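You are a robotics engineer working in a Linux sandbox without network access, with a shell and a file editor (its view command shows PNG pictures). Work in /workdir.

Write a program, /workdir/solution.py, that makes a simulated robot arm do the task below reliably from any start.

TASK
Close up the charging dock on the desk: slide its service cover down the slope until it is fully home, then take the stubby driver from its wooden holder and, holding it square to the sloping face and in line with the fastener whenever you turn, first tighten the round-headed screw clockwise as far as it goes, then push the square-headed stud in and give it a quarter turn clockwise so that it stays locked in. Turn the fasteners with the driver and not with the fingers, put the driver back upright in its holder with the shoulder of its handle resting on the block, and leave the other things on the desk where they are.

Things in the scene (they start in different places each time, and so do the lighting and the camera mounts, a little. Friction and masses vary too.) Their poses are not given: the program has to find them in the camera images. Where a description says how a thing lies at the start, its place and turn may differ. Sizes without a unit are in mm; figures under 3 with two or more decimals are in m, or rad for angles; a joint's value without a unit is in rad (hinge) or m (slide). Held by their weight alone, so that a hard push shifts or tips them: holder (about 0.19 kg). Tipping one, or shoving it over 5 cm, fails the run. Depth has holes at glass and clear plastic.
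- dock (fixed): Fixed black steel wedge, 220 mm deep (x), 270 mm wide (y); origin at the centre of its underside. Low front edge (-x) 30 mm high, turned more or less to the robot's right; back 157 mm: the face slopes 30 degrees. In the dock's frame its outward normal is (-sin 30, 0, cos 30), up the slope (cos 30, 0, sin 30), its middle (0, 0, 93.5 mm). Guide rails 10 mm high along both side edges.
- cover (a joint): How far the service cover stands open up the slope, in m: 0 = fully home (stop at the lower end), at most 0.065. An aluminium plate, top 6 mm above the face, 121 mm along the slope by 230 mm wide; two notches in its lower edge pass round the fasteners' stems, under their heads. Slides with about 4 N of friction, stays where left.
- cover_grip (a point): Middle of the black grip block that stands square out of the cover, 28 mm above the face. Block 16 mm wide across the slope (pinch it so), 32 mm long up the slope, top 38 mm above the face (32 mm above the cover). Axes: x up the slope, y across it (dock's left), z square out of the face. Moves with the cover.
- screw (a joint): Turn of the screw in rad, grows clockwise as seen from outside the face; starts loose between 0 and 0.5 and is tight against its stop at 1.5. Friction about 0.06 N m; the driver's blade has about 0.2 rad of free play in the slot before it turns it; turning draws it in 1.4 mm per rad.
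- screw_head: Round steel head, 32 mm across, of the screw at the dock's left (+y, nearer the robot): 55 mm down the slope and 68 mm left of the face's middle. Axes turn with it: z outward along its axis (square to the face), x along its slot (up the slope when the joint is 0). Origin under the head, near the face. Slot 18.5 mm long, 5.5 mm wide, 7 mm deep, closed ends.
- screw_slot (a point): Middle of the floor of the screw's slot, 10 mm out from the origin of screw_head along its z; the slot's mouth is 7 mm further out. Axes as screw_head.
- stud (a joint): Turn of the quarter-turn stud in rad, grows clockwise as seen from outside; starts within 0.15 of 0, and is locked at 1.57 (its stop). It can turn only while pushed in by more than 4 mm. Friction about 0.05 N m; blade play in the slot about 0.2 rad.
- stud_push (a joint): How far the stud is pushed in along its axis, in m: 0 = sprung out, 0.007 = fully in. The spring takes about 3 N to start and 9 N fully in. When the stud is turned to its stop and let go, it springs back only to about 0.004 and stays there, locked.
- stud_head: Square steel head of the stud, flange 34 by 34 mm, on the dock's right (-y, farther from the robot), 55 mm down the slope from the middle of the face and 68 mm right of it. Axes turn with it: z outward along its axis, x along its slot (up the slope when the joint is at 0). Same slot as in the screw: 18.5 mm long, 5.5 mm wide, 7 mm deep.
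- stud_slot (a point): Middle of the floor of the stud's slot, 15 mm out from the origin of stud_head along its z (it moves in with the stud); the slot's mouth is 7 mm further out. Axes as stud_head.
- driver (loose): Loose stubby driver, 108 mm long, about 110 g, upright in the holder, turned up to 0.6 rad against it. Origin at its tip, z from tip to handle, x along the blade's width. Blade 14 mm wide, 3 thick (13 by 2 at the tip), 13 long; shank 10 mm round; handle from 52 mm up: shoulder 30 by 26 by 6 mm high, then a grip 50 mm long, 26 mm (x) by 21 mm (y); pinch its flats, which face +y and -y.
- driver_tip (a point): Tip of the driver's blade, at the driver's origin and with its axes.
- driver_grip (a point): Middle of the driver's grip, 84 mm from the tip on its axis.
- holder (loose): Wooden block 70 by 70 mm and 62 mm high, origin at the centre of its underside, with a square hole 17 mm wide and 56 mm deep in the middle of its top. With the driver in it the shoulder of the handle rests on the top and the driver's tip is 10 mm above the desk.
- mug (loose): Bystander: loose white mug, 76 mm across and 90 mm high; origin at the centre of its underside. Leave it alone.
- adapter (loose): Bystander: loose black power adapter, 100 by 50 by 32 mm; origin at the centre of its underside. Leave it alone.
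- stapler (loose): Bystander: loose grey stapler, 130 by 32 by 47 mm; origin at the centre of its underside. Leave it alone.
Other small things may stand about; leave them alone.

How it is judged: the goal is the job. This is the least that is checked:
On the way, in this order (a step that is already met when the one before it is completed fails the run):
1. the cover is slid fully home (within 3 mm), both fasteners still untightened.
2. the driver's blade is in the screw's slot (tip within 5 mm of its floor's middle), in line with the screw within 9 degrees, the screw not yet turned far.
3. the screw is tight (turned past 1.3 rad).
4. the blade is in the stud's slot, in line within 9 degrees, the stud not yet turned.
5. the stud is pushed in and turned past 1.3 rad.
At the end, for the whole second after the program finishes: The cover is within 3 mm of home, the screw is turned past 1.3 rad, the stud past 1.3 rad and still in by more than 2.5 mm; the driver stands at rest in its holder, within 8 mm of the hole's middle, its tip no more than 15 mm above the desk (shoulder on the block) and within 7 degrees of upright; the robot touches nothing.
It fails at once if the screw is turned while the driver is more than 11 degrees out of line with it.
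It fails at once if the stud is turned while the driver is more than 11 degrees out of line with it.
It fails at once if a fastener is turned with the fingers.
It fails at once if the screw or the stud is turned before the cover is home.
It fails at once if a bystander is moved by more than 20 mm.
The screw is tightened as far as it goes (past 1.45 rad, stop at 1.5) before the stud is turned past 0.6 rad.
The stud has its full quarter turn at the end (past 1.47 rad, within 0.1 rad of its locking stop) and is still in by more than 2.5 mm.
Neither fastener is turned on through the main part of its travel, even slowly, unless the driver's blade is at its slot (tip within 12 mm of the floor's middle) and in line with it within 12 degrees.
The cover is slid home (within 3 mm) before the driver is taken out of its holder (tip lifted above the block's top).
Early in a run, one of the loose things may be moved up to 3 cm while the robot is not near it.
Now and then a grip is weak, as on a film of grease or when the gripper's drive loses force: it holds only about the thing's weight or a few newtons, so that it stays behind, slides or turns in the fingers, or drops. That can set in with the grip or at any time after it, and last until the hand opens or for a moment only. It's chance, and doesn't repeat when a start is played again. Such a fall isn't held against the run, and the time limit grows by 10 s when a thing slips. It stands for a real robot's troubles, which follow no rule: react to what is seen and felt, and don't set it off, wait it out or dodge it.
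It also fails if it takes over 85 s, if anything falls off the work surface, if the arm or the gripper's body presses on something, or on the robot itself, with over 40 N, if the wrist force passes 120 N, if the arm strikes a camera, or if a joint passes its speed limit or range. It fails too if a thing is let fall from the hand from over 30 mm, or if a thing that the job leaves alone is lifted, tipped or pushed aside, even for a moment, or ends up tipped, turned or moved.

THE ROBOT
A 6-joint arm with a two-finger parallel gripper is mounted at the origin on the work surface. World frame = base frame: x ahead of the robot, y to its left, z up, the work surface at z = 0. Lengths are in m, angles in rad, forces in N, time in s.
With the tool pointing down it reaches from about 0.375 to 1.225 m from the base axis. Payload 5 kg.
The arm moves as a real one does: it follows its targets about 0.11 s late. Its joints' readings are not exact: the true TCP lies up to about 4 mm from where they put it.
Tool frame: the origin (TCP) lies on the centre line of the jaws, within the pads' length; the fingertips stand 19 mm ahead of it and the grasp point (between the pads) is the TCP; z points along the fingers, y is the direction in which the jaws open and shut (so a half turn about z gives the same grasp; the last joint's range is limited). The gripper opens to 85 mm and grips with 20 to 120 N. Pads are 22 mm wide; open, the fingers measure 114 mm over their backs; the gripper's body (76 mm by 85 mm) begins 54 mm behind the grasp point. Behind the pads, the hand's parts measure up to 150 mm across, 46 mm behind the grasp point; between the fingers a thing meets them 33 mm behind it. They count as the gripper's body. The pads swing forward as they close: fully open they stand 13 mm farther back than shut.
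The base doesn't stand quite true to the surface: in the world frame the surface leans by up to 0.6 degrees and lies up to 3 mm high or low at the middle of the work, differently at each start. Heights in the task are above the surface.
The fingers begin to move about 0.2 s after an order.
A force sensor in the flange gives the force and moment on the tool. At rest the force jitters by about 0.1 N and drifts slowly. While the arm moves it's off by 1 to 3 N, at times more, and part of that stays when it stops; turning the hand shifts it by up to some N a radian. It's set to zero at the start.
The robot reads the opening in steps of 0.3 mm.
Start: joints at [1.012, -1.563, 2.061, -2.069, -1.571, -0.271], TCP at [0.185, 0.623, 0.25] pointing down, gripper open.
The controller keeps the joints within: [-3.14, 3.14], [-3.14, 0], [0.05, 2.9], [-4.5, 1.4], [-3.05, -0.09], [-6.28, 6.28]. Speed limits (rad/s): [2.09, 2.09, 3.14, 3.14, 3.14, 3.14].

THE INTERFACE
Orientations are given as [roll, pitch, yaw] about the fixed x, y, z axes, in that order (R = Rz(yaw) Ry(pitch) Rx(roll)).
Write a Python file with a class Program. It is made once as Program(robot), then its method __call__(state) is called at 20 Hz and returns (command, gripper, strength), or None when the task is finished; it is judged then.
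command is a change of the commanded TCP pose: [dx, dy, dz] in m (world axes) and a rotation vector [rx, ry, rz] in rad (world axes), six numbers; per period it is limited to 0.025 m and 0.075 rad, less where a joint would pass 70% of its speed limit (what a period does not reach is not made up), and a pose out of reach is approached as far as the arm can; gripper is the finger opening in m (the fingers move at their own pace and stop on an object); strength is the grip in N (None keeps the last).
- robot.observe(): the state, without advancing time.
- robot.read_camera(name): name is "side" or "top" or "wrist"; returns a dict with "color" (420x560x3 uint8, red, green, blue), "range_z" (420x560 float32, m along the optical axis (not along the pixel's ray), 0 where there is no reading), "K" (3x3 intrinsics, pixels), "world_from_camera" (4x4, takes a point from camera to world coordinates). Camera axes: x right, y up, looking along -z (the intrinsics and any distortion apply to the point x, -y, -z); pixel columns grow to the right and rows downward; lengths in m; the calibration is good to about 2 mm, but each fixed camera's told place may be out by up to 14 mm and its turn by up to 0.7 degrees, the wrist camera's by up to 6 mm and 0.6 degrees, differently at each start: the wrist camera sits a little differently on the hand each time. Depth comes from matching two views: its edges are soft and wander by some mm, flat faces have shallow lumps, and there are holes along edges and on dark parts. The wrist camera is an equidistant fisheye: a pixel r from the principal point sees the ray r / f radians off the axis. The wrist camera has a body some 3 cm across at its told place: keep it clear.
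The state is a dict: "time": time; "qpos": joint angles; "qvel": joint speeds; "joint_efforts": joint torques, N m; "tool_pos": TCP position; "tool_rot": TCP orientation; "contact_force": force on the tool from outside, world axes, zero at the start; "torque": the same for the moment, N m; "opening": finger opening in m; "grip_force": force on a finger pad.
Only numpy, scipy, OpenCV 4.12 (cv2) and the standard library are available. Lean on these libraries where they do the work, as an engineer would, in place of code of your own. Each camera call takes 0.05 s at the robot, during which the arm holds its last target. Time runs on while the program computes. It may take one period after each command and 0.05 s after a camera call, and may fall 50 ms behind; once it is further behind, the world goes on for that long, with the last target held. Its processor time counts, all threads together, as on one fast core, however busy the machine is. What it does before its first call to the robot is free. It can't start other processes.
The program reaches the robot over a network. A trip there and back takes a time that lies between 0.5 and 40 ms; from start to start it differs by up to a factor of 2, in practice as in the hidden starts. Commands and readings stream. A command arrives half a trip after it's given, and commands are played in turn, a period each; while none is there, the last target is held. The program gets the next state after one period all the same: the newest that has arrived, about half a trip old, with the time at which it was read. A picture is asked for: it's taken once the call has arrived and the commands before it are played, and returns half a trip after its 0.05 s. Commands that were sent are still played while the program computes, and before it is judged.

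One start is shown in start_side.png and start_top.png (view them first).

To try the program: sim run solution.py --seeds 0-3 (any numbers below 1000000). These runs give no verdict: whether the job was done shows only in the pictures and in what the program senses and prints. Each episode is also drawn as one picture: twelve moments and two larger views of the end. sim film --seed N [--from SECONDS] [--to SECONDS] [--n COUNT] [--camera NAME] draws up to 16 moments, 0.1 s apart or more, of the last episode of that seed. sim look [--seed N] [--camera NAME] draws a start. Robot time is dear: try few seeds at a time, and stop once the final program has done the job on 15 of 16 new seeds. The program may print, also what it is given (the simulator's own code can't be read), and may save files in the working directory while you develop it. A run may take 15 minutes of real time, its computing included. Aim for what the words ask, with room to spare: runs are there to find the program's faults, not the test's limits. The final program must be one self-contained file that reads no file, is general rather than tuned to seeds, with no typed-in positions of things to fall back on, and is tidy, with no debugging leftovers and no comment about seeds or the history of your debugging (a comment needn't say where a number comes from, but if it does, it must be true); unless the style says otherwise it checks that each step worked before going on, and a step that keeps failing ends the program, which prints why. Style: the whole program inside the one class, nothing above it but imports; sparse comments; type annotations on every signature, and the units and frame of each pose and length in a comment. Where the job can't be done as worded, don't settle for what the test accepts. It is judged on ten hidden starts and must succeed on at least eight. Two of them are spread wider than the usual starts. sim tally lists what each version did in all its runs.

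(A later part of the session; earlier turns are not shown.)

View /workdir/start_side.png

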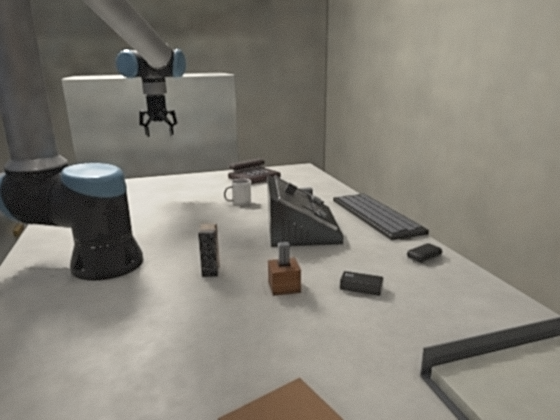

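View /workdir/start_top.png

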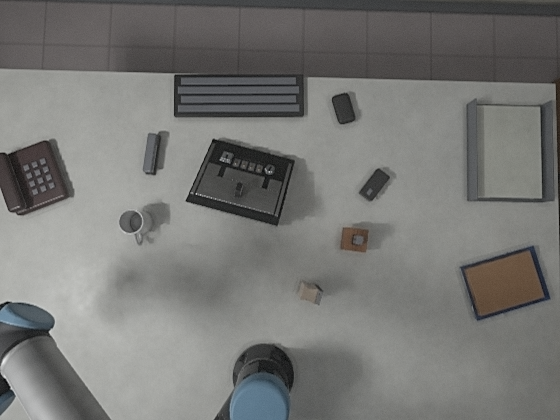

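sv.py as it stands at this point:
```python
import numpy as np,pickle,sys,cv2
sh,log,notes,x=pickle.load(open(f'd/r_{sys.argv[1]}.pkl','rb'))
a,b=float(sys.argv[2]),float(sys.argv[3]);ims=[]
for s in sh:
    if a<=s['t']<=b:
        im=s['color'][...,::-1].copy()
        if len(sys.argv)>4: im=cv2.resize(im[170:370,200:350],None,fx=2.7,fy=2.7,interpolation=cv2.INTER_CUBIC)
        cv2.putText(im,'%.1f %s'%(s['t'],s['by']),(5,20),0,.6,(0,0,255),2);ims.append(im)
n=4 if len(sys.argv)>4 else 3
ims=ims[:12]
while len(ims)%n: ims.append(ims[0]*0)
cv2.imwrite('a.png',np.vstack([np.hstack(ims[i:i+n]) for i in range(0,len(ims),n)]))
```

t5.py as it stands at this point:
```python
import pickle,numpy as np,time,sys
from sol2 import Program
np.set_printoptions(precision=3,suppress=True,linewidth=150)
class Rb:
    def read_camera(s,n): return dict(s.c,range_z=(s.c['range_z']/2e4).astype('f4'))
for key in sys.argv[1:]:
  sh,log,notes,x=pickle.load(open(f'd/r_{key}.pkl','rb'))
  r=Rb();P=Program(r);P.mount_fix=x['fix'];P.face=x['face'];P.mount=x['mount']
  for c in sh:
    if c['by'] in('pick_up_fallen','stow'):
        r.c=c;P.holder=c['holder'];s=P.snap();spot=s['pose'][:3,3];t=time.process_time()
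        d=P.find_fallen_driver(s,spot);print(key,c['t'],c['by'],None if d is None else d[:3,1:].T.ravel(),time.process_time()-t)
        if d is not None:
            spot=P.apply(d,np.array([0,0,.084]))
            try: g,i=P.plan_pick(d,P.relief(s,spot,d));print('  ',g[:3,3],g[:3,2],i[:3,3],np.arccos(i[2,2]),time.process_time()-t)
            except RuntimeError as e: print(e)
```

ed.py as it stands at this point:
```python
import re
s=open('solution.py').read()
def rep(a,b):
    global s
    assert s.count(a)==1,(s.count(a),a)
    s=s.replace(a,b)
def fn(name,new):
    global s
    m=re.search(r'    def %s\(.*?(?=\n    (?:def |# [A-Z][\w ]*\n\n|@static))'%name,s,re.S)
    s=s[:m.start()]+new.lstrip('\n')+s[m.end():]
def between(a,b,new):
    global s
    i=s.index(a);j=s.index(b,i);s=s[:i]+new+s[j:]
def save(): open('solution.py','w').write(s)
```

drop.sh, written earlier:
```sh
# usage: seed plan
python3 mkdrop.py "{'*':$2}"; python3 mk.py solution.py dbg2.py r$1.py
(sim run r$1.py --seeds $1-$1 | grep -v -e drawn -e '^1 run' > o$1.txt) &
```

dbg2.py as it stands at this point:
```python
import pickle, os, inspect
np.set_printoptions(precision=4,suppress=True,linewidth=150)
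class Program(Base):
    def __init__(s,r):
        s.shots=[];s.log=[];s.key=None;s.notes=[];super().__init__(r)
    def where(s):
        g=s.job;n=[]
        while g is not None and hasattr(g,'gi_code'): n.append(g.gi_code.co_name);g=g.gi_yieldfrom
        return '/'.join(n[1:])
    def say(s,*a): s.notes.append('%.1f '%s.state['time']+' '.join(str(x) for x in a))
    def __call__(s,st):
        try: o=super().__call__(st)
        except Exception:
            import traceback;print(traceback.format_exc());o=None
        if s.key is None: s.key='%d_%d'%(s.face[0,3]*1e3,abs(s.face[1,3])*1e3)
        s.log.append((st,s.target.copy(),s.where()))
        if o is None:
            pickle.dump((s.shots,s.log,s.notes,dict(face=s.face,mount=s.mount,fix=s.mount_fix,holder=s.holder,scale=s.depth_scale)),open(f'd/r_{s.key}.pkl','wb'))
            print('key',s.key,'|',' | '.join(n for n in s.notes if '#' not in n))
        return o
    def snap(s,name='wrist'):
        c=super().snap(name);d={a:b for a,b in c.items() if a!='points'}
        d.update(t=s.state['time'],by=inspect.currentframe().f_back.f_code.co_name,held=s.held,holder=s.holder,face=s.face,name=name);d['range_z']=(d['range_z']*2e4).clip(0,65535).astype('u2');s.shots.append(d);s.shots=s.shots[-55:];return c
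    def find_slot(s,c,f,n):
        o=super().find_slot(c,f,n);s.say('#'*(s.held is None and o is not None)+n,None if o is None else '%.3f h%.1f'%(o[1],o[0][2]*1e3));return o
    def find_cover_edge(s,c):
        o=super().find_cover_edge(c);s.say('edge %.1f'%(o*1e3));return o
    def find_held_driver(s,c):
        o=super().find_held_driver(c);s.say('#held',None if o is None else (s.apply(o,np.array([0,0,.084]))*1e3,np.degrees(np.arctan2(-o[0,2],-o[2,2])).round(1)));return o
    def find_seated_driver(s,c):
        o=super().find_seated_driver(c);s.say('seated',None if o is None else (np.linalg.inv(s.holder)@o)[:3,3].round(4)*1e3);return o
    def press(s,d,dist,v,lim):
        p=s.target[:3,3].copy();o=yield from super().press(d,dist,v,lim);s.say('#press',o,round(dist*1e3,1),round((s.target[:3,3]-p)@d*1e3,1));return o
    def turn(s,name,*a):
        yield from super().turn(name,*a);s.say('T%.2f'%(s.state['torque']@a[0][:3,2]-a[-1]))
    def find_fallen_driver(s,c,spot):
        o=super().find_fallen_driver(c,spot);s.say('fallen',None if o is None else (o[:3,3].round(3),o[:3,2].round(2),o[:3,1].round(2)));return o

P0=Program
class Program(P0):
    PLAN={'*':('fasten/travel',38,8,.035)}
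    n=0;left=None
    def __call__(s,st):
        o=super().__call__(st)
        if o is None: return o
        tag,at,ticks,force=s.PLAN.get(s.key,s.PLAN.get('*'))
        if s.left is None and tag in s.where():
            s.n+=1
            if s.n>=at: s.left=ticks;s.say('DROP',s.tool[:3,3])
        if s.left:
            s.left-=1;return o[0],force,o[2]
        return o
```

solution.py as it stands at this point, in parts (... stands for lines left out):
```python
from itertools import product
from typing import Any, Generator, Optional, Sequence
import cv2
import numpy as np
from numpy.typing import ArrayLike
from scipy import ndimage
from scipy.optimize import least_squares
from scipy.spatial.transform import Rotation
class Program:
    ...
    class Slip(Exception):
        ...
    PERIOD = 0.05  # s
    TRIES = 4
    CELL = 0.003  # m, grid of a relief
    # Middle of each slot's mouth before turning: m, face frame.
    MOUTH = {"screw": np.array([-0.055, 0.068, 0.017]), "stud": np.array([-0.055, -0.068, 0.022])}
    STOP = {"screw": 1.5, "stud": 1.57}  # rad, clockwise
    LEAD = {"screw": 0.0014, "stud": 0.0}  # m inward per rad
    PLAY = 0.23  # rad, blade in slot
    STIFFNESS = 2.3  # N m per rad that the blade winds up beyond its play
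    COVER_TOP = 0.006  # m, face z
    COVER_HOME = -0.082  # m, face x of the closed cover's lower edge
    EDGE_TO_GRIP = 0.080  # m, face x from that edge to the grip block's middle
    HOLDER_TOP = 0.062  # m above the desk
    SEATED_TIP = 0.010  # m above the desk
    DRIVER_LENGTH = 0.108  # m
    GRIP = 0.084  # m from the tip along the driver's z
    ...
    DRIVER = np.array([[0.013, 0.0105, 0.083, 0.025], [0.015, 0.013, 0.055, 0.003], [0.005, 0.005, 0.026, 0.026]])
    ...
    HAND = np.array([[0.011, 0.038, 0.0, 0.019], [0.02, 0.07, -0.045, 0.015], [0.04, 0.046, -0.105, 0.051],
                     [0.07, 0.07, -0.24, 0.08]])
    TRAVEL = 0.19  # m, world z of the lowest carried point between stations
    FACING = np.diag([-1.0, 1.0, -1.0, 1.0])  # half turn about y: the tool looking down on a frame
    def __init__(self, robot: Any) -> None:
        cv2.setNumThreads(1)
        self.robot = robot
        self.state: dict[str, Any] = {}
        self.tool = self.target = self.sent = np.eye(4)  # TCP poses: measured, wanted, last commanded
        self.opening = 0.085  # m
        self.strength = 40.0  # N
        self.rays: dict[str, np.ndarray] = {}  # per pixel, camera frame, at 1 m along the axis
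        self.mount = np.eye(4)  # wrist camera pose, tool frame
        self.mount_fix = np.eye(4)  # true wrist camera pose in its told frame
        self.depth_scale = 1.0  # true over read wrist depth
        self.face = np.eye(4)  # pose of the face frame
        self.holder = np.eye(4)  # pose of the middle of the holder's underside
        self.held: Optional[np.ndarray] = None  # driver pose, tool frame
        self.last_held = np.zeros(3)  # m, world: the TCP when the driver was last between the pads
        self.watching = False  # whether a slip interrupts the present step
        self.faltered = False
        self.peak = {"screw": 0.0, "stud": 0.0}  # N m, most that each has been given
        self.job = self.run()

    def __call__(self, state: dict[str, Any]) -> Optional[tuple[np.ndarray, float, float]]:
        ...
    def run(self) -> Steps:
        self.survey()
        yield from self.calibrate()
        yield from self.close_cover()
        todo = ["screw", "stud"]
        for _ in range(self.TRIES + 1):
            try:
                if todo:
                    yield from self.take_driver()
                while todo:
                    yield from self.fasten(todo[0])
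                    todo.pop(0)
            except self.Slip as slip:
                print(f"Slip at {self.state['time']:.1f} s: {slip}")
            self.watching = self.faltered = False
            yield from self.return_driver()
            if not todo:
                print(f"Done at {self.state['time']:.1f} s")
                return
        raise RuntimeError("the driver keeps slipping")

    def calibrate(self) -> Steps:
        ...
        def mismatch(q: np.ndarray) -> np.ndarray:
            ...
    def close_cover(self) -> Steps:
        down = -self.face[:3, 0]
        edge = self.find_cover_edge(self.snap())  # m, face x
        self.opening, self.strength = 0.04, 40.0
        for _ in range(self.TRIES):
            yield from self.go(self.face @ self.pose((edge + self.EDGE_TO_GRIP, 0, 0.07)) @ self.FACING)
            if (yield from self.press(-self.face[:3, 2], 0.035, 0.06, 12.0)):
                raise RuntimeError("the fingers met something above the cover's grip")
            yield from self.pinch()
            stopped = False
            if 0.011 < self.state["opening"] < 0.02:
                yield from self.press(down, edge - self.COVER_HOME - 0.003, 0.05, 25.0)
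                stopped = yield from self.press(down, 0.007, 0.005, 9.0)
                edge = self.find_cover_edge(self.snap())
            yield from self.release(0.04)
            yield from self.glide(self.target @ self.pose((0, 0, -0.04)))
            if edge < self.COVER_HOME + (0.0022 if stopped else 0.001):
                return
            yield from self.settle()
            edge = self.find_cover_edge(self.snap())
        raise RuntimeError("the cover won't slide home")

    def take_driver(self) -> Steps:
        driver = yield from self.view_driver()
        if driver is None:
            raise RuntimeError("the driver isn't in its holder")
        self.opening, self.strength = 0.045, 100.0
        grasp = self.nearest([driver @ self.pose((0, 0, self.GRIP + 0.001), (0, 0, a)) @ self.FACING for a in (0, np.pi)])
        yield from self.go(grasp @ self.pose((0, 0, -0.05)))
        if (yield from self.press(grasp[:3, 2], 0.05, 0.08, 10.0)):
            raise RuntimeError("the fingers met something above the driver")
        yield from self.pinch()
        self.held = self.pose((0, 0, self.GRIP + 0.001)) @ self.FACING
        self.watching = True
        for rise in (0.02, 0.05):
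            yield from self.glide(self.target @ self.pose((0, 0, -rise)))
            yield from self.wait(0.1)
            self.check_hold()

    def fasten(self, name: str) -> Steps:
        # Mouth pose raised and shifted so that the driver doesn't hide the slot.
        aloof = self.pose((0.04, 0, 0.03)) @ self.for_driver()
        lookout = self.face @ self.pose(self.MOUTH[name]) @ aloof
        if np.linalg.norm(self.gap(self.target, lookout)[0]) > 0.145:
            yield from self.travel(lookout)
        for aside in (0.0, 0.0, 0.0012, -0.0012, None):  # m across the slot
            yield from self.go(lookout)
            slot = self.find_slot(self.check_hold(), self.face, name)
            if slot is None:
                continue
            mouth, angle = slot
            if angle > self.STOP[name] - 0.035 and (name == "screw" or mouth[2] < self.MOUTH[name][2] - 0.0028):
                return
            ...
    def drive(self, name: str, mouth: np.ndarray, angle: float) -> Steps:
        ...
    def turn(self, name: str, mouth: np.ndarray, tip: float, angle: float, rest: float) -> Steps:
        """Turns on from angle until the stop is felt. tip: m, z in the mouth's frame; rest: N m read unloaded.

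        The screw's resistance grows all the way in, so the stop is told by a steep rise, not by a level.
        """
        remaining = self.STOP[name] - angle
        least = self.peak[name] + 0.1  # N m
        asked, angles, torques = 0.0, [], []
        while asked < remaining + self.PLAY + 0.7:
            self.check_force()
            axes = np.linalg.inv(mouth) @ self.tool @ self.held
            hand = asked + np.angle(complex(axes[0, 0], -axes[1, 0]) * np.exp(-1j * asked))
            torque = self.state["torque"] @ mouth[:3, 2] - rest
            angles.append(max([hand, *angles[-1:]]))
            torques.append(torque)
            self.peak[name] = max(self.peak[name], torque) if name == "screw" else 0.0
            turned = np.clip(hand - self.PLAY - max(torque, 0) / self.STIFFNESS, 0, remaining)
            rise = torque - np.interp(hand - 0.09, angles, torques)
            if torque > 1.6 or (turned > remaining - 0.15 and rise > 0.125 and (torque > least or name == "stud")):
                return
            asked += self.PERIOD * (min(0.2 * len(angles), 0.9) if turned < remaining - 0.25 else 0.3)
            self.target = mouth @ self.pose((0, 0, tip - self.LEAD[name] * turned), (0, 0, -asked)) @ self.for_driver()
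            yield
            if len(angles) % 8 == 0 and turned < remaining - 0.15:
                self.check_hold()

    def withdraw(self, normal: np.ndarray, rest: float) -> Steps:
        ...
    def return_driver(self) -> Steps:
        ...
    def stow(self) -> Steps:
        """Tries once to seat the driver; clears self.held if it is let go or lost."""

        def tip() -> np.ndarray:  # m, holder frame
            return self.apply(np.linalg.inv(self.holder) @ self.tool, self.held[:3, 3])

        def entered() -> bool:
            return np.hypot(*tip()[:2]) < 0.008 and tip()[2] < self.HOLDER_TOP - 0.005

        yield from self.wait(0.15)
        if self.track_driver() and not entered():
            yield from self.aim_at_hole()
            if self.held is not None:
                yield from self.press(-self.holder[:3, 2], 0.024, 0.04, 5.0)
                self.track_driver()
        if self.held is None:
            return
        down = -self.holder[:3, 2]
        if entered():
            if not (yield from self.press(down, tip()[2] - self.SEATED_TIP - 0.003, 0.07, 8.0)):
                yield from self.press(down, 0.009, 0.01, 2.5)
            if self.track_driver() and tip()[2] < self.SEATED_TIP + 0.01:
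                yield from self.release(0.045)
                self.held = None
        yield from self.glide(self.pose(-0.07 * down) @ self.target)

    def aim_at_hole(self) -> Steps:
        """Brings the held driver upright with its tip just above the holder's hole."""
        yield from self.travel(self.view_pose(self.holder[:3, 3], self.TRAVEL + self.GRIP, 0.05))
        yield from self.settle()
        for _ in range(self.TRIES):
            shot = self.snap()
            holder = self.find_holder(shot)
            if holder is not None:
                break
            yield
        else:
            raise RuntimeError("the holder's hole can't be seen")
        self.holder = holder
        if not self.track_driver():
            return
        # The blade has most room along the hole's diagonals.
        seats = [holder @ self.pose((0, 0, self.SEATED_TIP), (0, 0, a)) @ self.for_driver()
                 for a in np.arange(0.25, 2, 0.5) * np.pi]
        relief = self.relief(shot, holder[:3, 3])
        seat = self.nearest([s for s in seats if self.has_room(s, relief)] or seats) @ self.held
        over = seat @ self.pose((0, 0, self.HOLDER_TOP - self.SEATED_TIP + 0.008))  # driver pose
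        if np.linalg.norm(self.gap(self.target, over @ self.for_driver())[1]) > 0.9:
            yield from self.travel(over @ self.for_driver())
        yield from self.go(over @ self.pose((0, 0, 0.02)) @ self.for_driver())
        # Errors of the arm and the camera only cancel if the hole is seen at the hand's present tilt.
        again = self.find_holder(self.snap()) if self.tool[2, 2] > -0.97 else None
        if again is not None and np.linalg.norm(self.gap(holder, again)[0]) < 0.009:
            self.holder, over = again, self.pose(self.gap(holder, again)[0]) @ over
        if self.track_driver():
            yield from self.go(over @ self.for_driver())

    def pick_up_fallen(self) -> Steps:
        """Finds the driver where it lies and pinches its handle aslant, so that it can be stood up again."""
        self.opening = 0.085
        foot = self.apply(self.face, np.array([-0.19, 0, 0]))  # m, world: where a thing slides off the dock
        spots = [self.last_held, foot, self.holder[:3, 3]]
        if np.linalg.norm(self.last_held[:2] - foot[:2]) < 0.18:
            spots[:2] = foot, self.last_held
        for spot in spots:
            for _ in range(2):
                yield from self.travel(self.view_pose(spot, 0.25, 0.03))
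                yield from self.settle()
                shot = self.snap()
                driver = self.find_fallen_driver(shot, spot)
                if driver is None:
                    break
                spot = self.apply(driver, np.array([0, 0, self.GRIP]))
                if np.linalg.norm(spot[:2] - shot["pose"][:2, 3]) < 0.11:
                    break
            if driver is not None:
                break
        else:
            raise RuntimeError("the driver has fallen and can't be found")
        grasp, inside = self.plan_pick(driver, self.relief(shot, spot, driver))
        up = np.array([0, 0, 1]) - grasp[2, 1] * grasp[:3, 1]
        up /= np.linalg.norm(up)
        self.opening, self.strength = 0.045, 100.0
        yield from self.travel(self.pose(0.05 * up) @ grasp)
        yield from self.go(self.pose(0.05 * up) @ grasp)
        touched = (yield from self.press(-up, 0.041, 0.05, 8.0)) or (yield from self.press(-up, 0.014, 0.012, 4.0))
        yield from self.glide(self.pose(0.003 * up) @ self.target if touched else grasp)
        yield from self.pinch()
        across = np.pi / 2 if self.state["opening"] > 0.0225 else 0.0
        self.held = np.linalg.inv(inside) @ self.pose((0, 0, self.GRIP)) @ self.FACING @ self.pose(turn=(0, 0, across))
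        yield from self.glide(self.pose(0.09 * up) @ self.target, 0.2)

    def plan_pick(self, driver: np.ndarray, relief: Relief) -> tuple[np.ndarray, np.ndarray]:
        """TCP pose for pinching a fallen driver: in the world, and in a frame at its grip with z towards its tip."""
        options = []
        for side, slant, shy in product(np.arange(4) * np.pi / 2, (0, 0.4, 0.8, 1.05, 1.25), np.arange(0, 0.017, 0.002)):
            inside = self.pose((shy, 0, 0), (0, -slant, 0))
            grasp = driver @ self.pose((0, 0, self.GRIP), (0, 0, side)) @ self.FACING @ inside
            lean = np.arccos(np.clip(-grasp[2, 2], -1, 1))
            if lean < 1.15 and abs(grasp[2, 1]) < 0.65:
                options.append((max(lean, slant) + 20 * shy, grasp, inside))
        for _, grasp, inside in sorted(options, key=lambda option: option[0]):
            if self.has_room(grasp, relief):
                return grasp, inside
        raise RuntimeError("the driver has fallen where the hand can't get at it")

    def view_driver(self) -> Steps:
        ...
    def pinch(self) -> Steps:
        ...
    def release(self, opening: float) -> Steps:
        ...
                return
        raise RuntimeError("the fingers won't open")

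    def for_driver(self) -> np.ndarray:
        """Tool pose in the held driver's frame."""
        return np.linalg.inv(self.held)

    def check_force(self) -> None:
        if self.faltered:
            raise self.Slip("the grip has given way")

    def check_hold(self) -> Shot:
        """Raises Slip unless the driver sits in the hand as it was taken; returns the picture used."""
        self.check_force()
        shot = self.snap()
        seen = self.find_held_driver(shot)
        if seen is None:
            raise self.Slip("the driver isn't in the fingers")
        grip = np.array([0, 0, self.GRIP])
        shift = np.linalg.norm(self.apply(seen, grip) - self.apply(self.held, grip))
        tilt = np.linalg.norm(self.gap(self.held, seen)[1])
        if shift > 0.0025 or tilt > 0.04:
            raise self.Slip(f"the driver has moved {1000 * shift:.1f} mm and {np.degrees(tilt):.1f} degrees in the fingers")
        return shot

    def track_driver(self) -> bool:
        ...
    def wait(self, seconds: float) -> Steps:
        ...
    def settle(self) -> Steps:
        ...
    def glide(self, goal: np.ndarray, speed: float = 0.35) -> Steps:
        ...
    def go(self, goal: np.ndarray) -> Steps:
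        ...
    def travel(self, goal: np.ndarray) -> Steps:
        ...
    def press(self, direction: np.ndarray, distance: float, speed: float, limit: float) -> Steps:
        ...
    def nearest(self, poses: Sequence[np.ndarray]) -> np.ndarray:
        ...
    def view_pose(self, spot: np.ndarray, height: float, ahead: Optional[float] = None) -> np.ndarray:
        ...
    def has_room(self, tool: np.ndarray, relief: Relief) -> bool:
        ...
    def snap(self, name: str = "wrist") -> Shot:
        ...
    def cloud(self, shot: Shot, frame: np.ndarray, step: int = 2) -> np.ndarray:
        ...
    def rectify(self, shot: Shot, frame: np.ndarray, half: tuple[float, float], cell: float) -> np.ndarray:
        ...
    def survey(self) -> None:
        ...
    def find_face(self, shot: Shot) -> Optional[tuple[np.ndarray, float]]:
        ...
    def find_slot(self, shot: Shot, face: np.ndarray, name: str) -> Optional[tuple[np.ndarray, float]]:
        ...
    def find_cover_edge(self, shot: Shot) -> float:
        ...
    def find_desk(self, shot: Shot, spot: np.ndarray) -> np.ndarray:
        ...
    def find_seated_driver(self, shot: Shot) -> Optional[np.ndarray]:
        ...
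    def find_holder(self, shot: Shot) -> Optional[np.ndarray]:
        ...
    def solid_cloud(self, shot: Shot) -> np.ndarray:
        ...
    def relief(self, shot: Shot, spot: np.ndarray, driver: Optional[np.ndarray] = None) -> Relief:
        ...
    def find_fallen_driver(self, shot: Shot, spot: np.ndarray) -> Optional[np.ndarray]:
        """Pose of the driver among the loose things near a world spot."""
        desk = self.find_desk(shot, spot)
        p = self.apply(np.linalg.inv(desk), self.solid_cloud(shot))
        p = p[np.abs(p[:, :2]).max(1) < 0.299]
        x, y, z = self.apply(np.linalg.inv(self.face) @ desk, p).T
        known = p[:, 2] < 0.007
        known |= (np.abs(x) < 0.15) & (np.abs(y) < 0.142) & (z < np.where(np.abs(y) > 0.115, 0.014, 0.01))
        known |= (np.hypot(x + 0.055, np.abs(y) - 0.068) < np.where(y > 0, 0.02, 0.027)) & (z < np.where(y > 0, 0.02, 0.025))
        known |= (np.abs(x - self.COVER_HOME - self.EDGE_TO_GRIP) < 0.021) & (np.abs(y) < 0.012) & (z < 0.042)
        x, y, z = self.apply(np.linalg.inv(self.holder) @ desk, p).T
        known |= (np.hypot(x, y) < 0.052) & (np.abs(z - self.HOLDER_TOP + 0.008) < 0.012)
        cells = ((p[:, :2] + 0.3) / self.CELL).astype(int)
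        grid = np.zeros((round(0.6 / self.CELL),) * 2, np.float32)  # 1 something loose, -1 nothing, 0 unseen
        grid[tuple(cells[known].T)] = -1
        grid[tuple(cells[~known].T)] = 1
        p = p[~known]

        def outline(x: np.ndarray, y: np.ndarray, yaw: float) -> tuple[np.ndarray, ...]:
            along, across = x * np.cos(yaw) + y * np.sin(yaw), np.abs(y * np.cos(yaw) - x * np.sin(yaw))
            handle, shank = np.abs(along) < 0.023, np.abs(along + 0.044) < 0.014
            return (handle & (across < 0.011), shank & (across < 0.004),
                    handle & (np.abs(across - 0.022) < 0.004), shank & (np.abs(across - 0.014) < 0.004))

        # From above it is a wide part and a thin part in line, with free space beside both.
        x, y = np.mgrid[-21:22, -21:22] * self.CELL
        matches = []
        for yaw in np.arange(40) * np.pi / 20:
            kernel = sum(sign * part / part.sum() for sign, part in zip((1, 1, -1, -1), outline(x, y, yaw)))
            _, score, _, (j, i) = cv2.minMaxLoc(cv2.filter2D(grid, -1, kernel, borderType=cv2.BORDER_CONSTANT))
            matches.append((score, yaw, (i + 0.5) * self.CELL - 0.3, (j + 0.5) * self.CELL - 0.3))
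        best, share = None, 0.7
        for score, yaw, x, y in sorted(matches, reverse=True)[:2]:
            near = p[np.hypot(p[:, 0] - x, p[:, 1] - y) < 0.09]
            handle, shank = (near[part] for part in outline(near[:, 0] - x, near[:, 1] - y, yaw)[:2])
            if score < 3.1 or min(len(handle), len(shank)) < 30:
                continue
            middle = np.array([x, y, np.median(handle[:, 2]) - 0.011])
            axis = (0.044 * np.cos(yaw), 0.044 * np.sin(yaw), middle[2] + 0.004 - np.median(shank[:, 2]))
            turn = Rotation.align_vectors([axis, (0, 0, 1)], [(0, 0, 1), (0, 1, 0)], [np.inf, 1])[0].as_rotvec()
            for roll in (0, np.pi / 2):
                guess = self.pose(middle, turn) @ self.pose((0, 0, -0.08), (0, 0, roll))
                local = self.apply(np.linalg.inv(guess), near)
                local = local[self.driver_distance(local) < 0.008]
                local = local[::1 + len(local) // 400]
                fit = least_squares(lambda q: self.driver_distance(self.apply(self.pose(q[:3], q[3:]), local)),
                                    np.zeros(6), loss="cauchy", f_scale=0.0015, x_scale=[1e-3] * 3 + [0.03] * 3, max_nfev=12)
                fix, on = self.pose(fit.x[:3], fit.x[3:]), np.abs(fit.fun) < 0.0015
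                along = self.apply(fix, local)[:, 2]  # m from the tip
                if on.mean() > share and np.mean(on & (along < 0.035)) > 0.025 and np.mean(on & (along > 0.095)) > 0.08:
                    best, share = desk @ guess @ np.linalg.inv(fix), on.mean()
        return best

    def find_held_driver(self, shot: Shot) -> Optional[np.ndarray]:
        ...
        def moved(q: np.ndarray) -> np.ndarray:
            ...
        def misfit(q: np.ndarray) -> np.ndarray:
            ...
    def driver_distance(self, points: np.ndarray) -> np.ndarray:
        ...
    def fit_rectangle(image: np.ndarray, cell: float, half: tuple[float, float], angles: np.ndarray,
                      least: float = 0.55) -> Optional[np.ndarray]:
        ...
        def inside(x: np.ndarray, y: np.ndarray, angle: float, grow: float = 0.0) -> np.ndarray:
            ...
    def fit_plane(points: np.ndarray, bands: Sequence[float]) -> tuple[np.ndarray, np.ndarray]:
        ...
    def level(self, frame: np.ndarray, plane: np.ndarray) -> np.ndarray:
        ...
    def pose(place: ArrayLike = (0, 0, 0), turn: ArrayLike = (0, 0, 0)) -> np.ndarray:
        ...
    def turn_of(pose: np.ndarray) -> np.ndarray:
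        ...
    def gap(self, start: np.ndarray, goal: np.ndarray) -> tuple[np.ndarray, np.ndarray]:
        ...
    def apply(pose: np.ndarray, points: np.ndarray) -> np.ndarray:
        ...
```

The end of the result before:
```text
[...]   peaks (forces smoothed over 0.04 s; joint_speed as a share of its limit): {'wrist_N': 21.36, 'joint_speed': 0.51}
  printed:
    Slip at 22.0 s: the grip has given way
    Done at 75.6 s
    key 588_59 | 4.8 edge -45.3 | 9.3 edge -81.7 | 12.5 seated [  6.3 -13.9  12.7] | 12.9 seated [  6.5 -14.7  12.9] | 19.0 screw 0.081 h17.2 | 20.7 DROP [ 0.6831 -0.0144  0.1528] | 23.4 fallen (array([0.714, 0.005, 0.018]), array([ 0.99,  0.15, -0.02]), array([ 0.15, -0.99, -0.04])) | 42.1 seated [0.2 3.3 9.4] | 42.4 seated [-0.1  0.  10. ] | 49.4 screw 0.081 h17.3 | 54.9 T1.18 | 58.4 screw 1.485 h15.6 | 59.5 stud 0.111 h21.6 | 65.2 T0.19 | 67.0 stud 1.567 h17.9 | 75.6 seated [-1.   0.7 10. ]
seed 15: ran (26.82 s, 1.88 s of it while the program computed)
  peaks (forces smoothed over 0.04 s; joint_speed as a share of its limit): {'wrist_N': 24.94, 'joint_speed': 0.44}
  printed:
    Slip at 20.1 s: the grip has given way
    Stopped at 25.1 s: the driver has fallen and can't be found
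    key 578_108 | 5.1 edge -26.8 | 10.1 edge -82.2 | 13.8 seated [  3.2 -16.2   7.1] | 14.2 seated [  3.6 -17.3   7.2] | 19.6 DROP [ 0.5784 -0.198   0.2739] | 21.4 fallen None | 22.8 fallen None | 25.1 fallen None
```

```bash
cd /workdir; python3 sv.py 578_108 19 50; sed 's/^        best, share = None, 0.7$/        best, share = None, 0.7; print(np.round(sorted(matches)[-1],2))/; s/^                along = self.apply(fix.*/&\n                print("   ",on.mean(),np.mean(on \& (along < 0.035)),np.mean(on \& (along > 0.095)))/' solution.py > sol2.py; python3 t5.py 578_108
```

View /workdir/a.png

```text
[ 2.62  1.57  0.06 -0.06]
578_108 21.3583 pick_up_fallen None 1.051047088
[2.58 1.41 0.18 0.18]
578_108 22.75 pick_up_fallen None 0.8347506180000002
[ 2.12  1.57  0.02 -0.17]
578_108 25.075 pick_up_fallen None 0.8266702210000001
```

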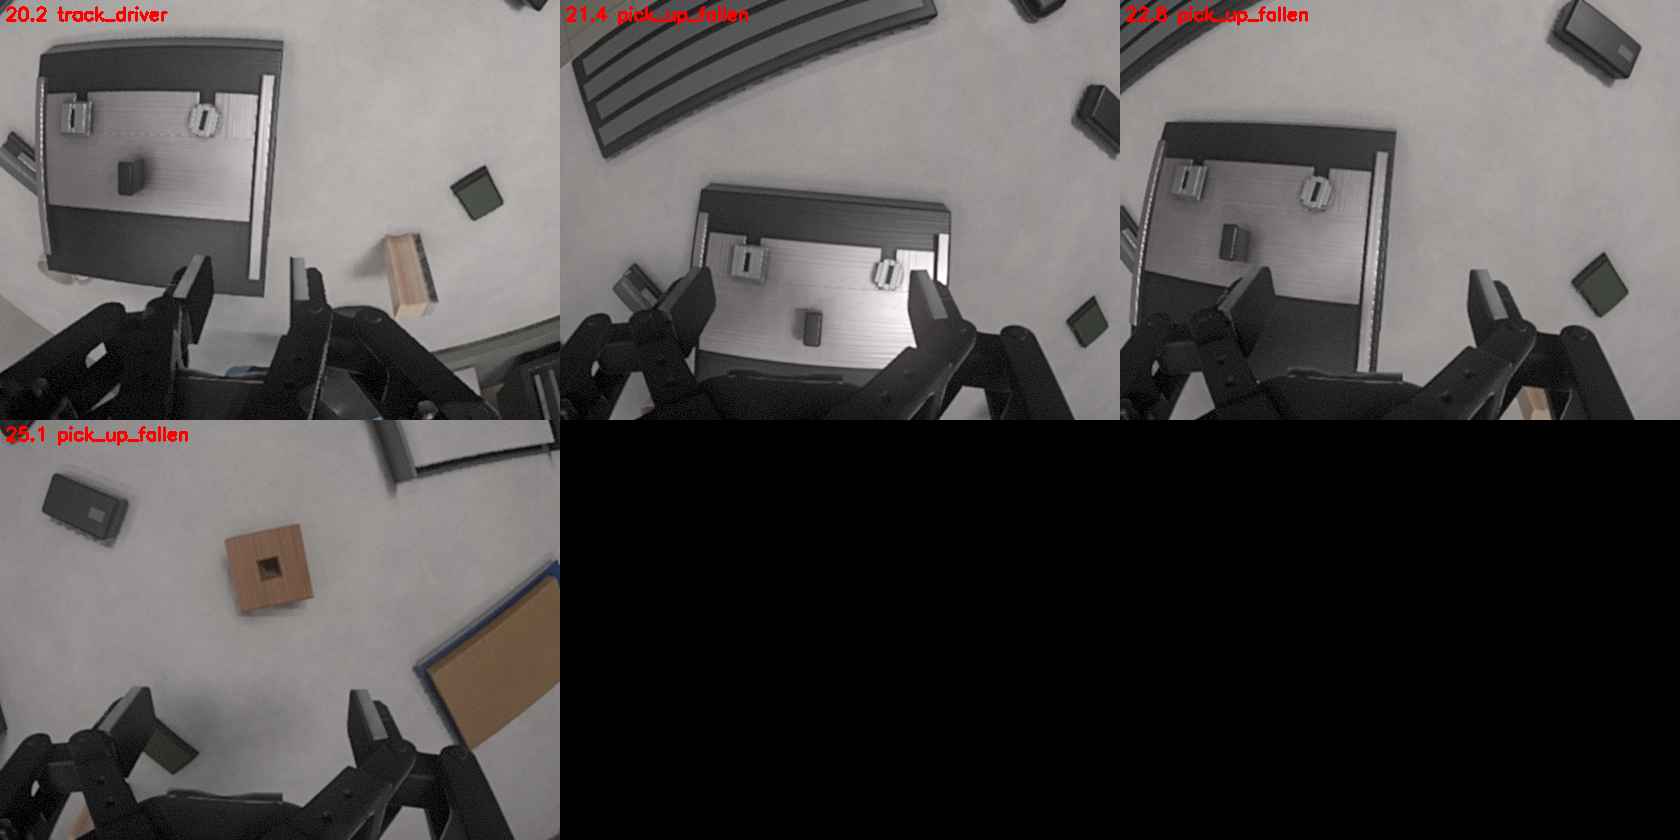

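```bash
cd /workdir; sim film --seed 15 --from 19.7 --to 26.7 --n 6 --camera top;  sim film --seed 15 --from 19.7 --to 20.8 --n 9
```

```text
picture: /workdir/pics/part_3_15.png
picture: /workdir/pics/part_4_15.png
```

View /workdir/pics/part_3_15.png

View /workdir/pics/part_4_15.png

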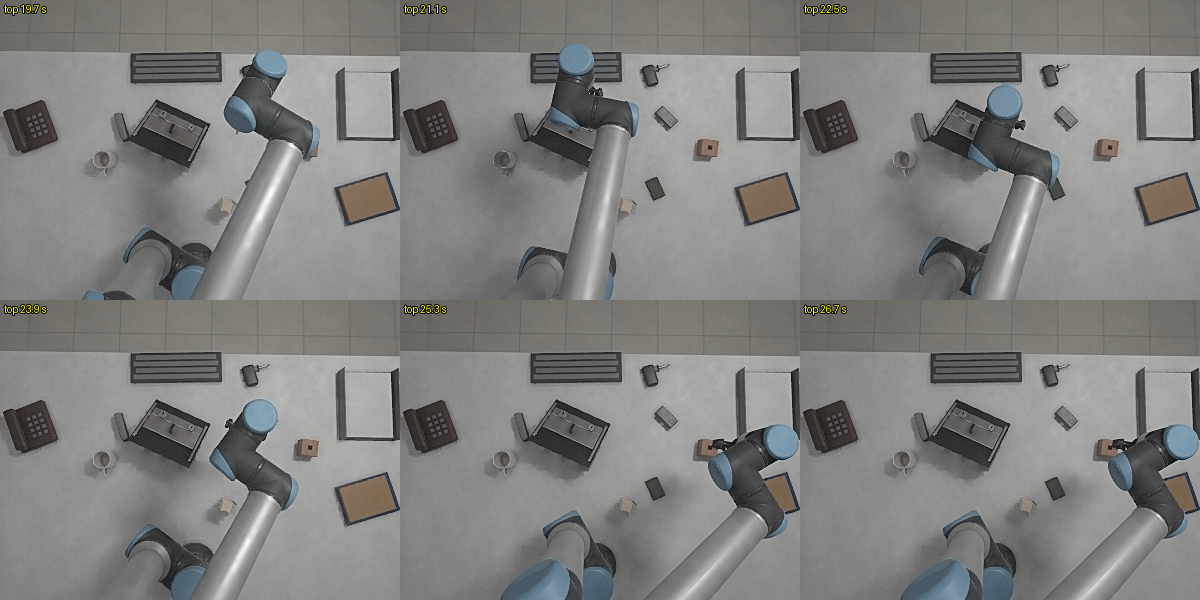

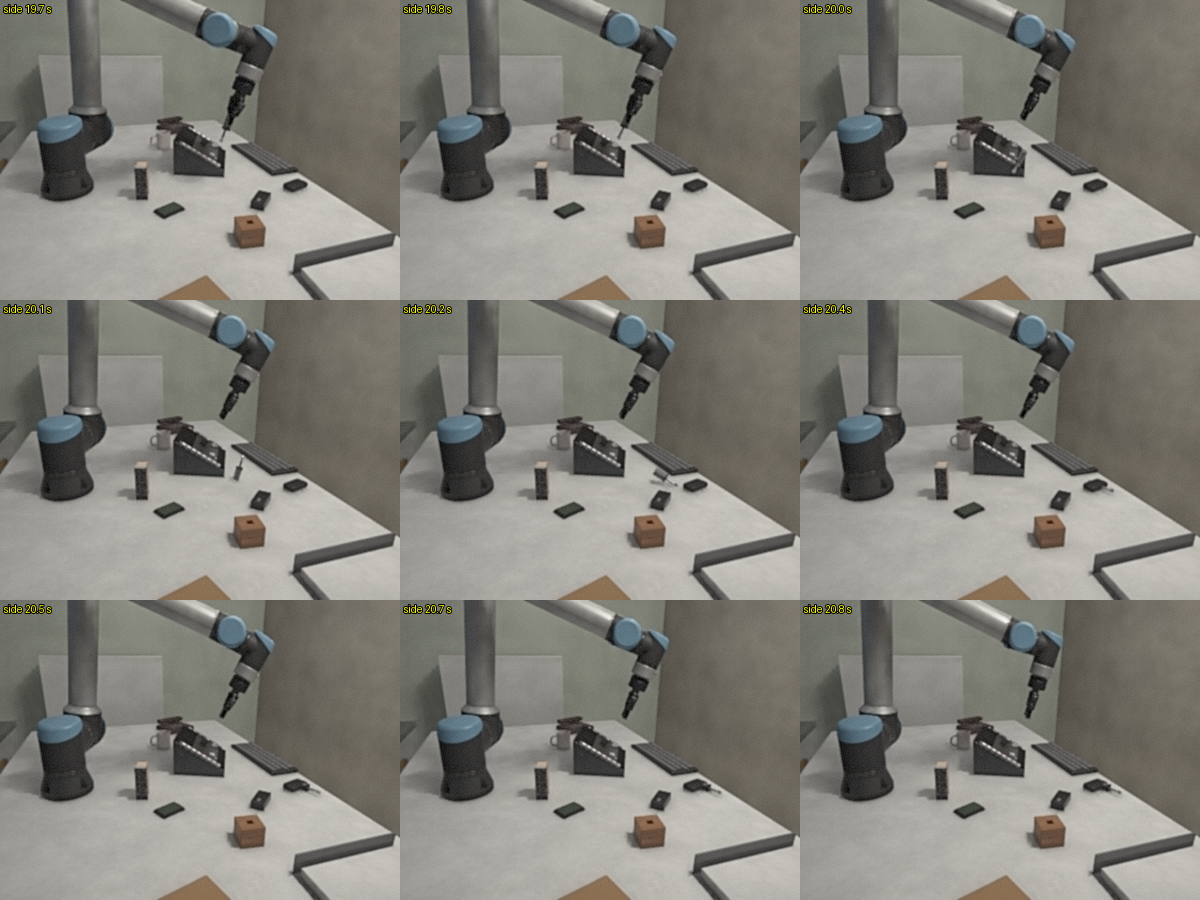

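```bash
cd /workdir; python3 - <<'E'
from ed import *
fn('survey','''
    def overview(self) -> tuple[np.ndarray, np.ndarray]:
        """Top camera colours, and per pixel world xy and height above the desk (m; height 0 where unseen)."""
        shot = self.snap("top")
        points, seen = self.apply(shot["pose"], shot["points"]), shot["range_z"] > 0
        sample = points[::5, ::5][seen[::5, ::5]]
        desk, _ = self.fit_plane(sample[np.abs(sample[:, 2]) < 0.04], (0.015, 0.008, 0.005, 0.005))
        points[..., 2] = seen * (points[..., 2] - points[..., :2] @ desk[:2] - desk[2])
        return shot["color"], points

    def survey(self) -> None:
        """Rough poses of the face and the holder from the top camera."""
        for _ in range(self.TRIES):
            color, points = self.overview()
            self.first_heights = height = points[..., 2]
            _, labels, stats, _ = cv2.connectedComponentsWithStats(((height > 0.055) & (height < 0.2)).astype(np.uint8))
            docks = []
            for label in np.flatnonzero(stats[1:, cv2.CC_STAT_AREA] > 1500) + 1:
                blob = points[labels == label]
                plane, flat = self.fit_plane(blob, (0.03, 0.02, 0.01, 0.008))
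                slope, yaw = np.hypot(*plane[:2]), np.arctan2(plane[1], plane[0])
                if abs(np.arctan(slope) - np.pi / 6) < 0.1 and flat.mean() > 0.5:
                    heading = self.pose(turn=(0, 0, yaw))
                    across = np.percentile(blob[flat] @ heading[:3, 1], (3, 97)).mean()
                    along = (self.FACE_HEIGHT + self.COVER_TOP - plane[2]) / slope
                    docks.append(heading @ self.pose((along, across, self.FACE_HEIGHT), (0, -np.pi / 6, 0)))
            # The holder: a wooden top at its height around a handle that stands above it.
            hue, saturation, _ = cv2.split(cv2.cvtColor(color, cv2.COLOR_RGB2HSV))
            top = (hue < 24) & (saturation > 55) & (np.abs(height - self.HOLDER_TOP) < 0.012)
            handle = (height > 0.085) & (height < 0.135)
            score = cv2.blur(top.astype(np.float32), (23, 23)) * (cv2.blur(handle.astype(np.float32), (15, 15)) > 0.04)
            _, best, _, (col, row) = cv2.minMaxLoc(score)
            if len(docks) == 1 and best > 0.15:
                near = np.s_[max(row - 16, 0):row + 17, max(col - 16, 0):col + 17]
                self.face, self.holder = docks[0], self.pose((*points[near][top[near], :2].mean(0), 0))
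                return
        raise RuntimeError("the top camera can't find the dock and the holder")

    def find_newcomers(self) -> list[np.ndarray]:
        """World spots (m) of low things that the top camera didn't see at the start, the largest first."""
        _, points = self.overview()
        now, first = (cv2.medianBlur(h.astype(np.float32), 3) for h in (points[..., 2], self.first_heights))
        rise = now - ndimage.maximum_filter(first, 3)
        new = (rise > 0.01) & (rise < 0.045) & (points[..., 2] > 0.01) & (ndimage.maximum_filter(now, 15) < 0.18)
        labels = ndimage.label(new)[0]
        areas = np.bincount(labels[new], minlength=1)
        return [np.median(points[labels == i], 0) for i in np.argsort(-areas)[:2] if areas[i] > 30]
''')
rep('''    COVER_TOP =''','''    FACE_HEIGHT = 0.0935  # m, its middle above the desk
    COVER_TOP =''')
rep('''        self.face = np.eye(4)  #''','''        self.first_heights = np.zeros(0)  # m above the desk, per top camera pixel, at the start
        self.face = np.eye(4)  #''')
between('''        self.opening = 0.085
        foot''','''        grasp, inside = self.plan''','''        driver, shot = yield from self.search()
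''')
rep('''self.relief(shot, spot, driver))''','''self.relief(shot, driver[:3, 3], driver))''')
rep('''"""Finds the driver where it lies and pinches its handle aslant, so that it can be stood up again."""''','''"""Pinches the fallen driver's handle aslant, so that it can be stood up again."""''')
rep('''    def plan_pick(''','''    def search(self) -> Steps:
        """Looks for the fallen driver; returns its pose and the picture that shows it."""
        self.opening = 0.085
        foot = self.apply(self.face, np.array([-0.19, 0, 0]))  # m, world: where a thing slides off the dock
        spots = [foot, self.last_held] if np.linalg.norm((self.last_held - foot)[:2]) < 0.18 else [self.last_held, foot]
        spots.append(self.holder[:3, 3])
        tried: list[np.ndarray] = []
        while spots and len(tried) < 2 * self.TRIES:
            tried.append(spots.pop(0))
            yield from self.travel(self.view_pose(tried[-1], 0.25, 0.03))
            yield from self.settle()
            shot = self.snap()
            driver = self.find_fallen_driver(shot, tried[-1])
            if driver is None:
                leads = self.find_newcomers()
            else:
                leads = [self.apply(driver, np.array([0, 0, self.GRIP]))]
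                if np.linalg.norm((leads[0] - tried[-1])[:2]) < 0.11:
                    return driver, shot
            spots[:0] = [lead for lead in leads if all(np.linalg.norm((lead - s)[:2]) > 0.05 for s in tried + spots)
                         or driver is not None]
        raise RuntimeError("the driver has fallen and can't be found")

    def plan_pick(''')
fn('track_driver','''
    def track_driver(self) -> Steps:
        """Updates self.held from a new picture; returns False, with self.held cleared, if the driver is gone."""
        for _ in range(self.TRIES):
            if self.state["opening"] < 0.008:
                self.held, self.opening = None, 0.045
                return False
            seen = self.find_held_driver(self.snap())
            if seen is not None:
                self.held = seen
                break
            yield from self.wait(0.15)
        return True
''')
import ed
ed.s=ed.s.replace("if self.track_driver() and","if (yield from self.track_driver()) and").replace("if not self.track_driver():","if not (yield from self.track_driver()):").replace("if self.track_driver():","if (yield from self.track_driver()):").replace("                self.track_driver()\n","                yield from self.track_driver()\n")
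fn('take_driver','''
    def take_driver(self) -> Steps:
        self.opening, self.strength = 0.045, 100.0
        for _ in range(self.TRIES):
            driver = yield from self.view_driver()
            if driver is None:
                continue
            grasp = self.nearest([driver @ self.pose((0, 0, self.GRIP + 0.001), (0, 0, a)) @ self.FACING
                                  for a in (0, np.pi)])
            yield from self.go(grasp @ self.pose((0, 0, -0.05)))
            if not (yield from self.press(grasp[:3, 2], 0.05, 0.08, 10.0)):
                break
            yield from self.glide(grasp @ self.pose((0, 0, -0.06)))
        else:
            raise RuntimeError("the fingers can't get round the driver in its holder")
        yield from self.pinch()
        self.held = self.pose((0, 0, self.GRIP + 0.001)) @ self.FACING
        seen = self.find_held_driver(self.snap())
        if seen is not None and self.drift(seen)[0] < 0.005:
            self.held = self.pose(self.apply(seen, np.array([0, 0, self.GRIP])) + (0, 0, self.GRIP)) @ self.FACING
        self.watching = True
        for rise in (0.02, 0.05):  # m
            yield from self.glide(self.target @ self.pose((0, 0, -rise)))
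            yield from self.wait(0.1)
            self.check_hold()
''')
between('''        grip = np.array([0, 0, self.GRIP])
        shift''','        if shift > 0.0025','''        shift, tilt = self.drift(seen)
''')
rep('''    def check_force(''','''    def drift(self, seen: np.ndarray) -> tuple[float, float]:
        """How far (m) and by what angle a driver pose in the tool frame has its grip from the held one's."""
        grip = self.pose((0, 0, self.GRIP))
        shift, turn = self.gap(self.held @ grip, seen @ grip)
        return float(np.linalg.norm(shift)), float(np.linalg.norm(turn))

    def check_force(''')
fn('fasten','''
    def lookout(self, name: str, angle: float = 0.0) -> np.ndarray:
        """TCP pose, turned clockwise by angle, from which the held driver doesn't hide the slot."""
        return self.face @ self.pose(self.MOUTH[name], (0, 0, -angle)) @ self.pose((0.04, 0, 0.035)) @ self.for_driver()

    def fasten(self, name: str) -> Steps:
        lookout = self.lookout(name)
        for aside in (0.0, 0.0, 0.0012, -0.0012, None):  # m across the slot
            yield from self.go(lookout)
            slot = self.find_slot(self.check_hold(), self.face, name)
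            if slot is None:
                continue
            mouth, angle = slot
            sunk = self.MOUTH[name][2] - mouth[2]  # m
            if angle > self.TIGHT[name] and (name == "screw" or sunk > 0.0028):
                return
            if aside is not None:
                yield from self.drive(name, self.face @ self.pose(mouth, (0, 0, -angle)) @ self.pose((0, aside, 0)), angle)
                if name == "stud":
                    lookout = self.lookout(name, self.STOP[name])
        raise RuntimeError(f"the {name} won't turn to its stop")
''')
rep('''    LEAD =''','''    TIGHT = {"screw": 1.467, "stud": 1.52}  # rad, least seen angle that counts as at the stop
    LEAD =''')
rep('''                    yield from self.take_driver()
''','''                    yield from self.take_driver()
                    yield from self.travel(self.lookout(todo[0]))
''')
rep('''        self.peak = {"screw": 0.0, "stud": 0.0}  # N m, most that each has been given''','''        self.peak = 0.0  # N m, the most that the screw has been given''')
rep('''        least = self.peak[name] + 0.1  # N m''','''        least = self.peak + 0.1 if name == "screw" else -np.inf  # N m''')
rep('''            self.peak[name] = max(self.peak[name], torque) if name == "screw" else 0.0''','''            self.peak = max(self.peak, torque)''')
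rep('''(torque > least or name == "stud")''','torque > least')
rep('''            if (yield from self.press(-self.face[:3, 2], 0.035, 0.06, 12.0)):
                raise RuntimeError("the fingers met something above the cover's grip")
            yield from self.pinch()
''','''            if not (yield from self.press(-self.face[:3, 2], 0.035, 0.06, 12.0)):
                yield from self.pinch()
''')
save()
E
python3 - <<'E'
import pickle,numpy as np,glob
from solution import Program
np.set_printoptions(precision=1,suppress=True,linewidth=150)
class Rb:
    def read_camera(s,n): return dict(s.c,range_z=(s.c['range_z']/2e4).astype('f4'))
for f in glob.glob('d/r_*.pkl'):
  sh,log,notes,x=pickle.load(open(f,'rb'))
  if sh[0]['name']=='top':
    r=Rb();r.c=sh[0];P=Program(r);P.survey();d=np.linalg.inv(x['face'])@P.face;print(f,d[:3,3]*1e3,P.turn_of(d)*57.3,(P.holder-x['holder'])[:3,3]*1e3,P.find_newcomers())
E
. ./drop.sh 15 "('fasten/go',3,8,.035)"; sed -i "s#'fasten/travel'#'travel'#" /dev/null 2>/dev/null; wait; cat o15.txt
```

```text
d/r_588_59.pkl [-2.2 -7.8 -2.6] [0.1 0.  0.3] [-4.8 13.6 -3. ] []
d/r_578_108.pkl [ 0.9  0.1 -5.4] [-0.2  0.6 -1.1] [-3.2 16.2  2.8] []
d/r_518_62.pkl [ 8.9 10.3 -2.5] [0.2 0.2 0.9] [-10.1   3.4   3.8] []
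d/r_600_25.pkl [-4.   2.8 -0.7] [ 0.2  0.8 -0.1] [1.1 1.7 0.6] []
d/r_546_129.pkl [-2.1 -3.1 -5.6] [-0.8 -0.  -1. ] [-1.8 13.7 -6.2] []
d/r_607_118.pkl [-12.6  -9.2   1.2] [0.5 0.7 1. ] [14.7  7.7 -2.7] []
seed 15: ran (81.05 s, 2.92 s of it while the program computed)
  peaks (forces smoothed over 0.04 s; joint_speed as a share of its limit): {'wrist_N': 24.55, 'joint_speed': 0.69}
  printed:
    Slip at 20.9 s: the grip has given way
    Done at 79.1 s
    key 571_109 | 4.9 edge -26.8 | 9.9 edge -82.1 | 13.6 seated [  2.9 -15.3   7. ] | 14.1 seated [  3.2 -16.2   7.1] | 20.4 DROP [0.6216 0.0111 0.2736] | 22.4 fallen (array([0.629, 0.039, 0.057]), array([ 0.89, -0.24, -0.4 ]), array([-0.28, -0.96, -0.03])) | 42.2 seated [ 0.1 -2.1 14.3] | 42.5 seated [ 0.1 -0.2 10. ] | 51.9 screw 0.181 h16.7 | 57.3 T1.31 | 60.9 screw 1.490 h15.2 | 62.0 stud 0.034 h21.6 | 67.9 T0.28 | 69.8 stud 1.576 h18.1 | 79.1 seated [ 1.4  0.5 10. ]
```

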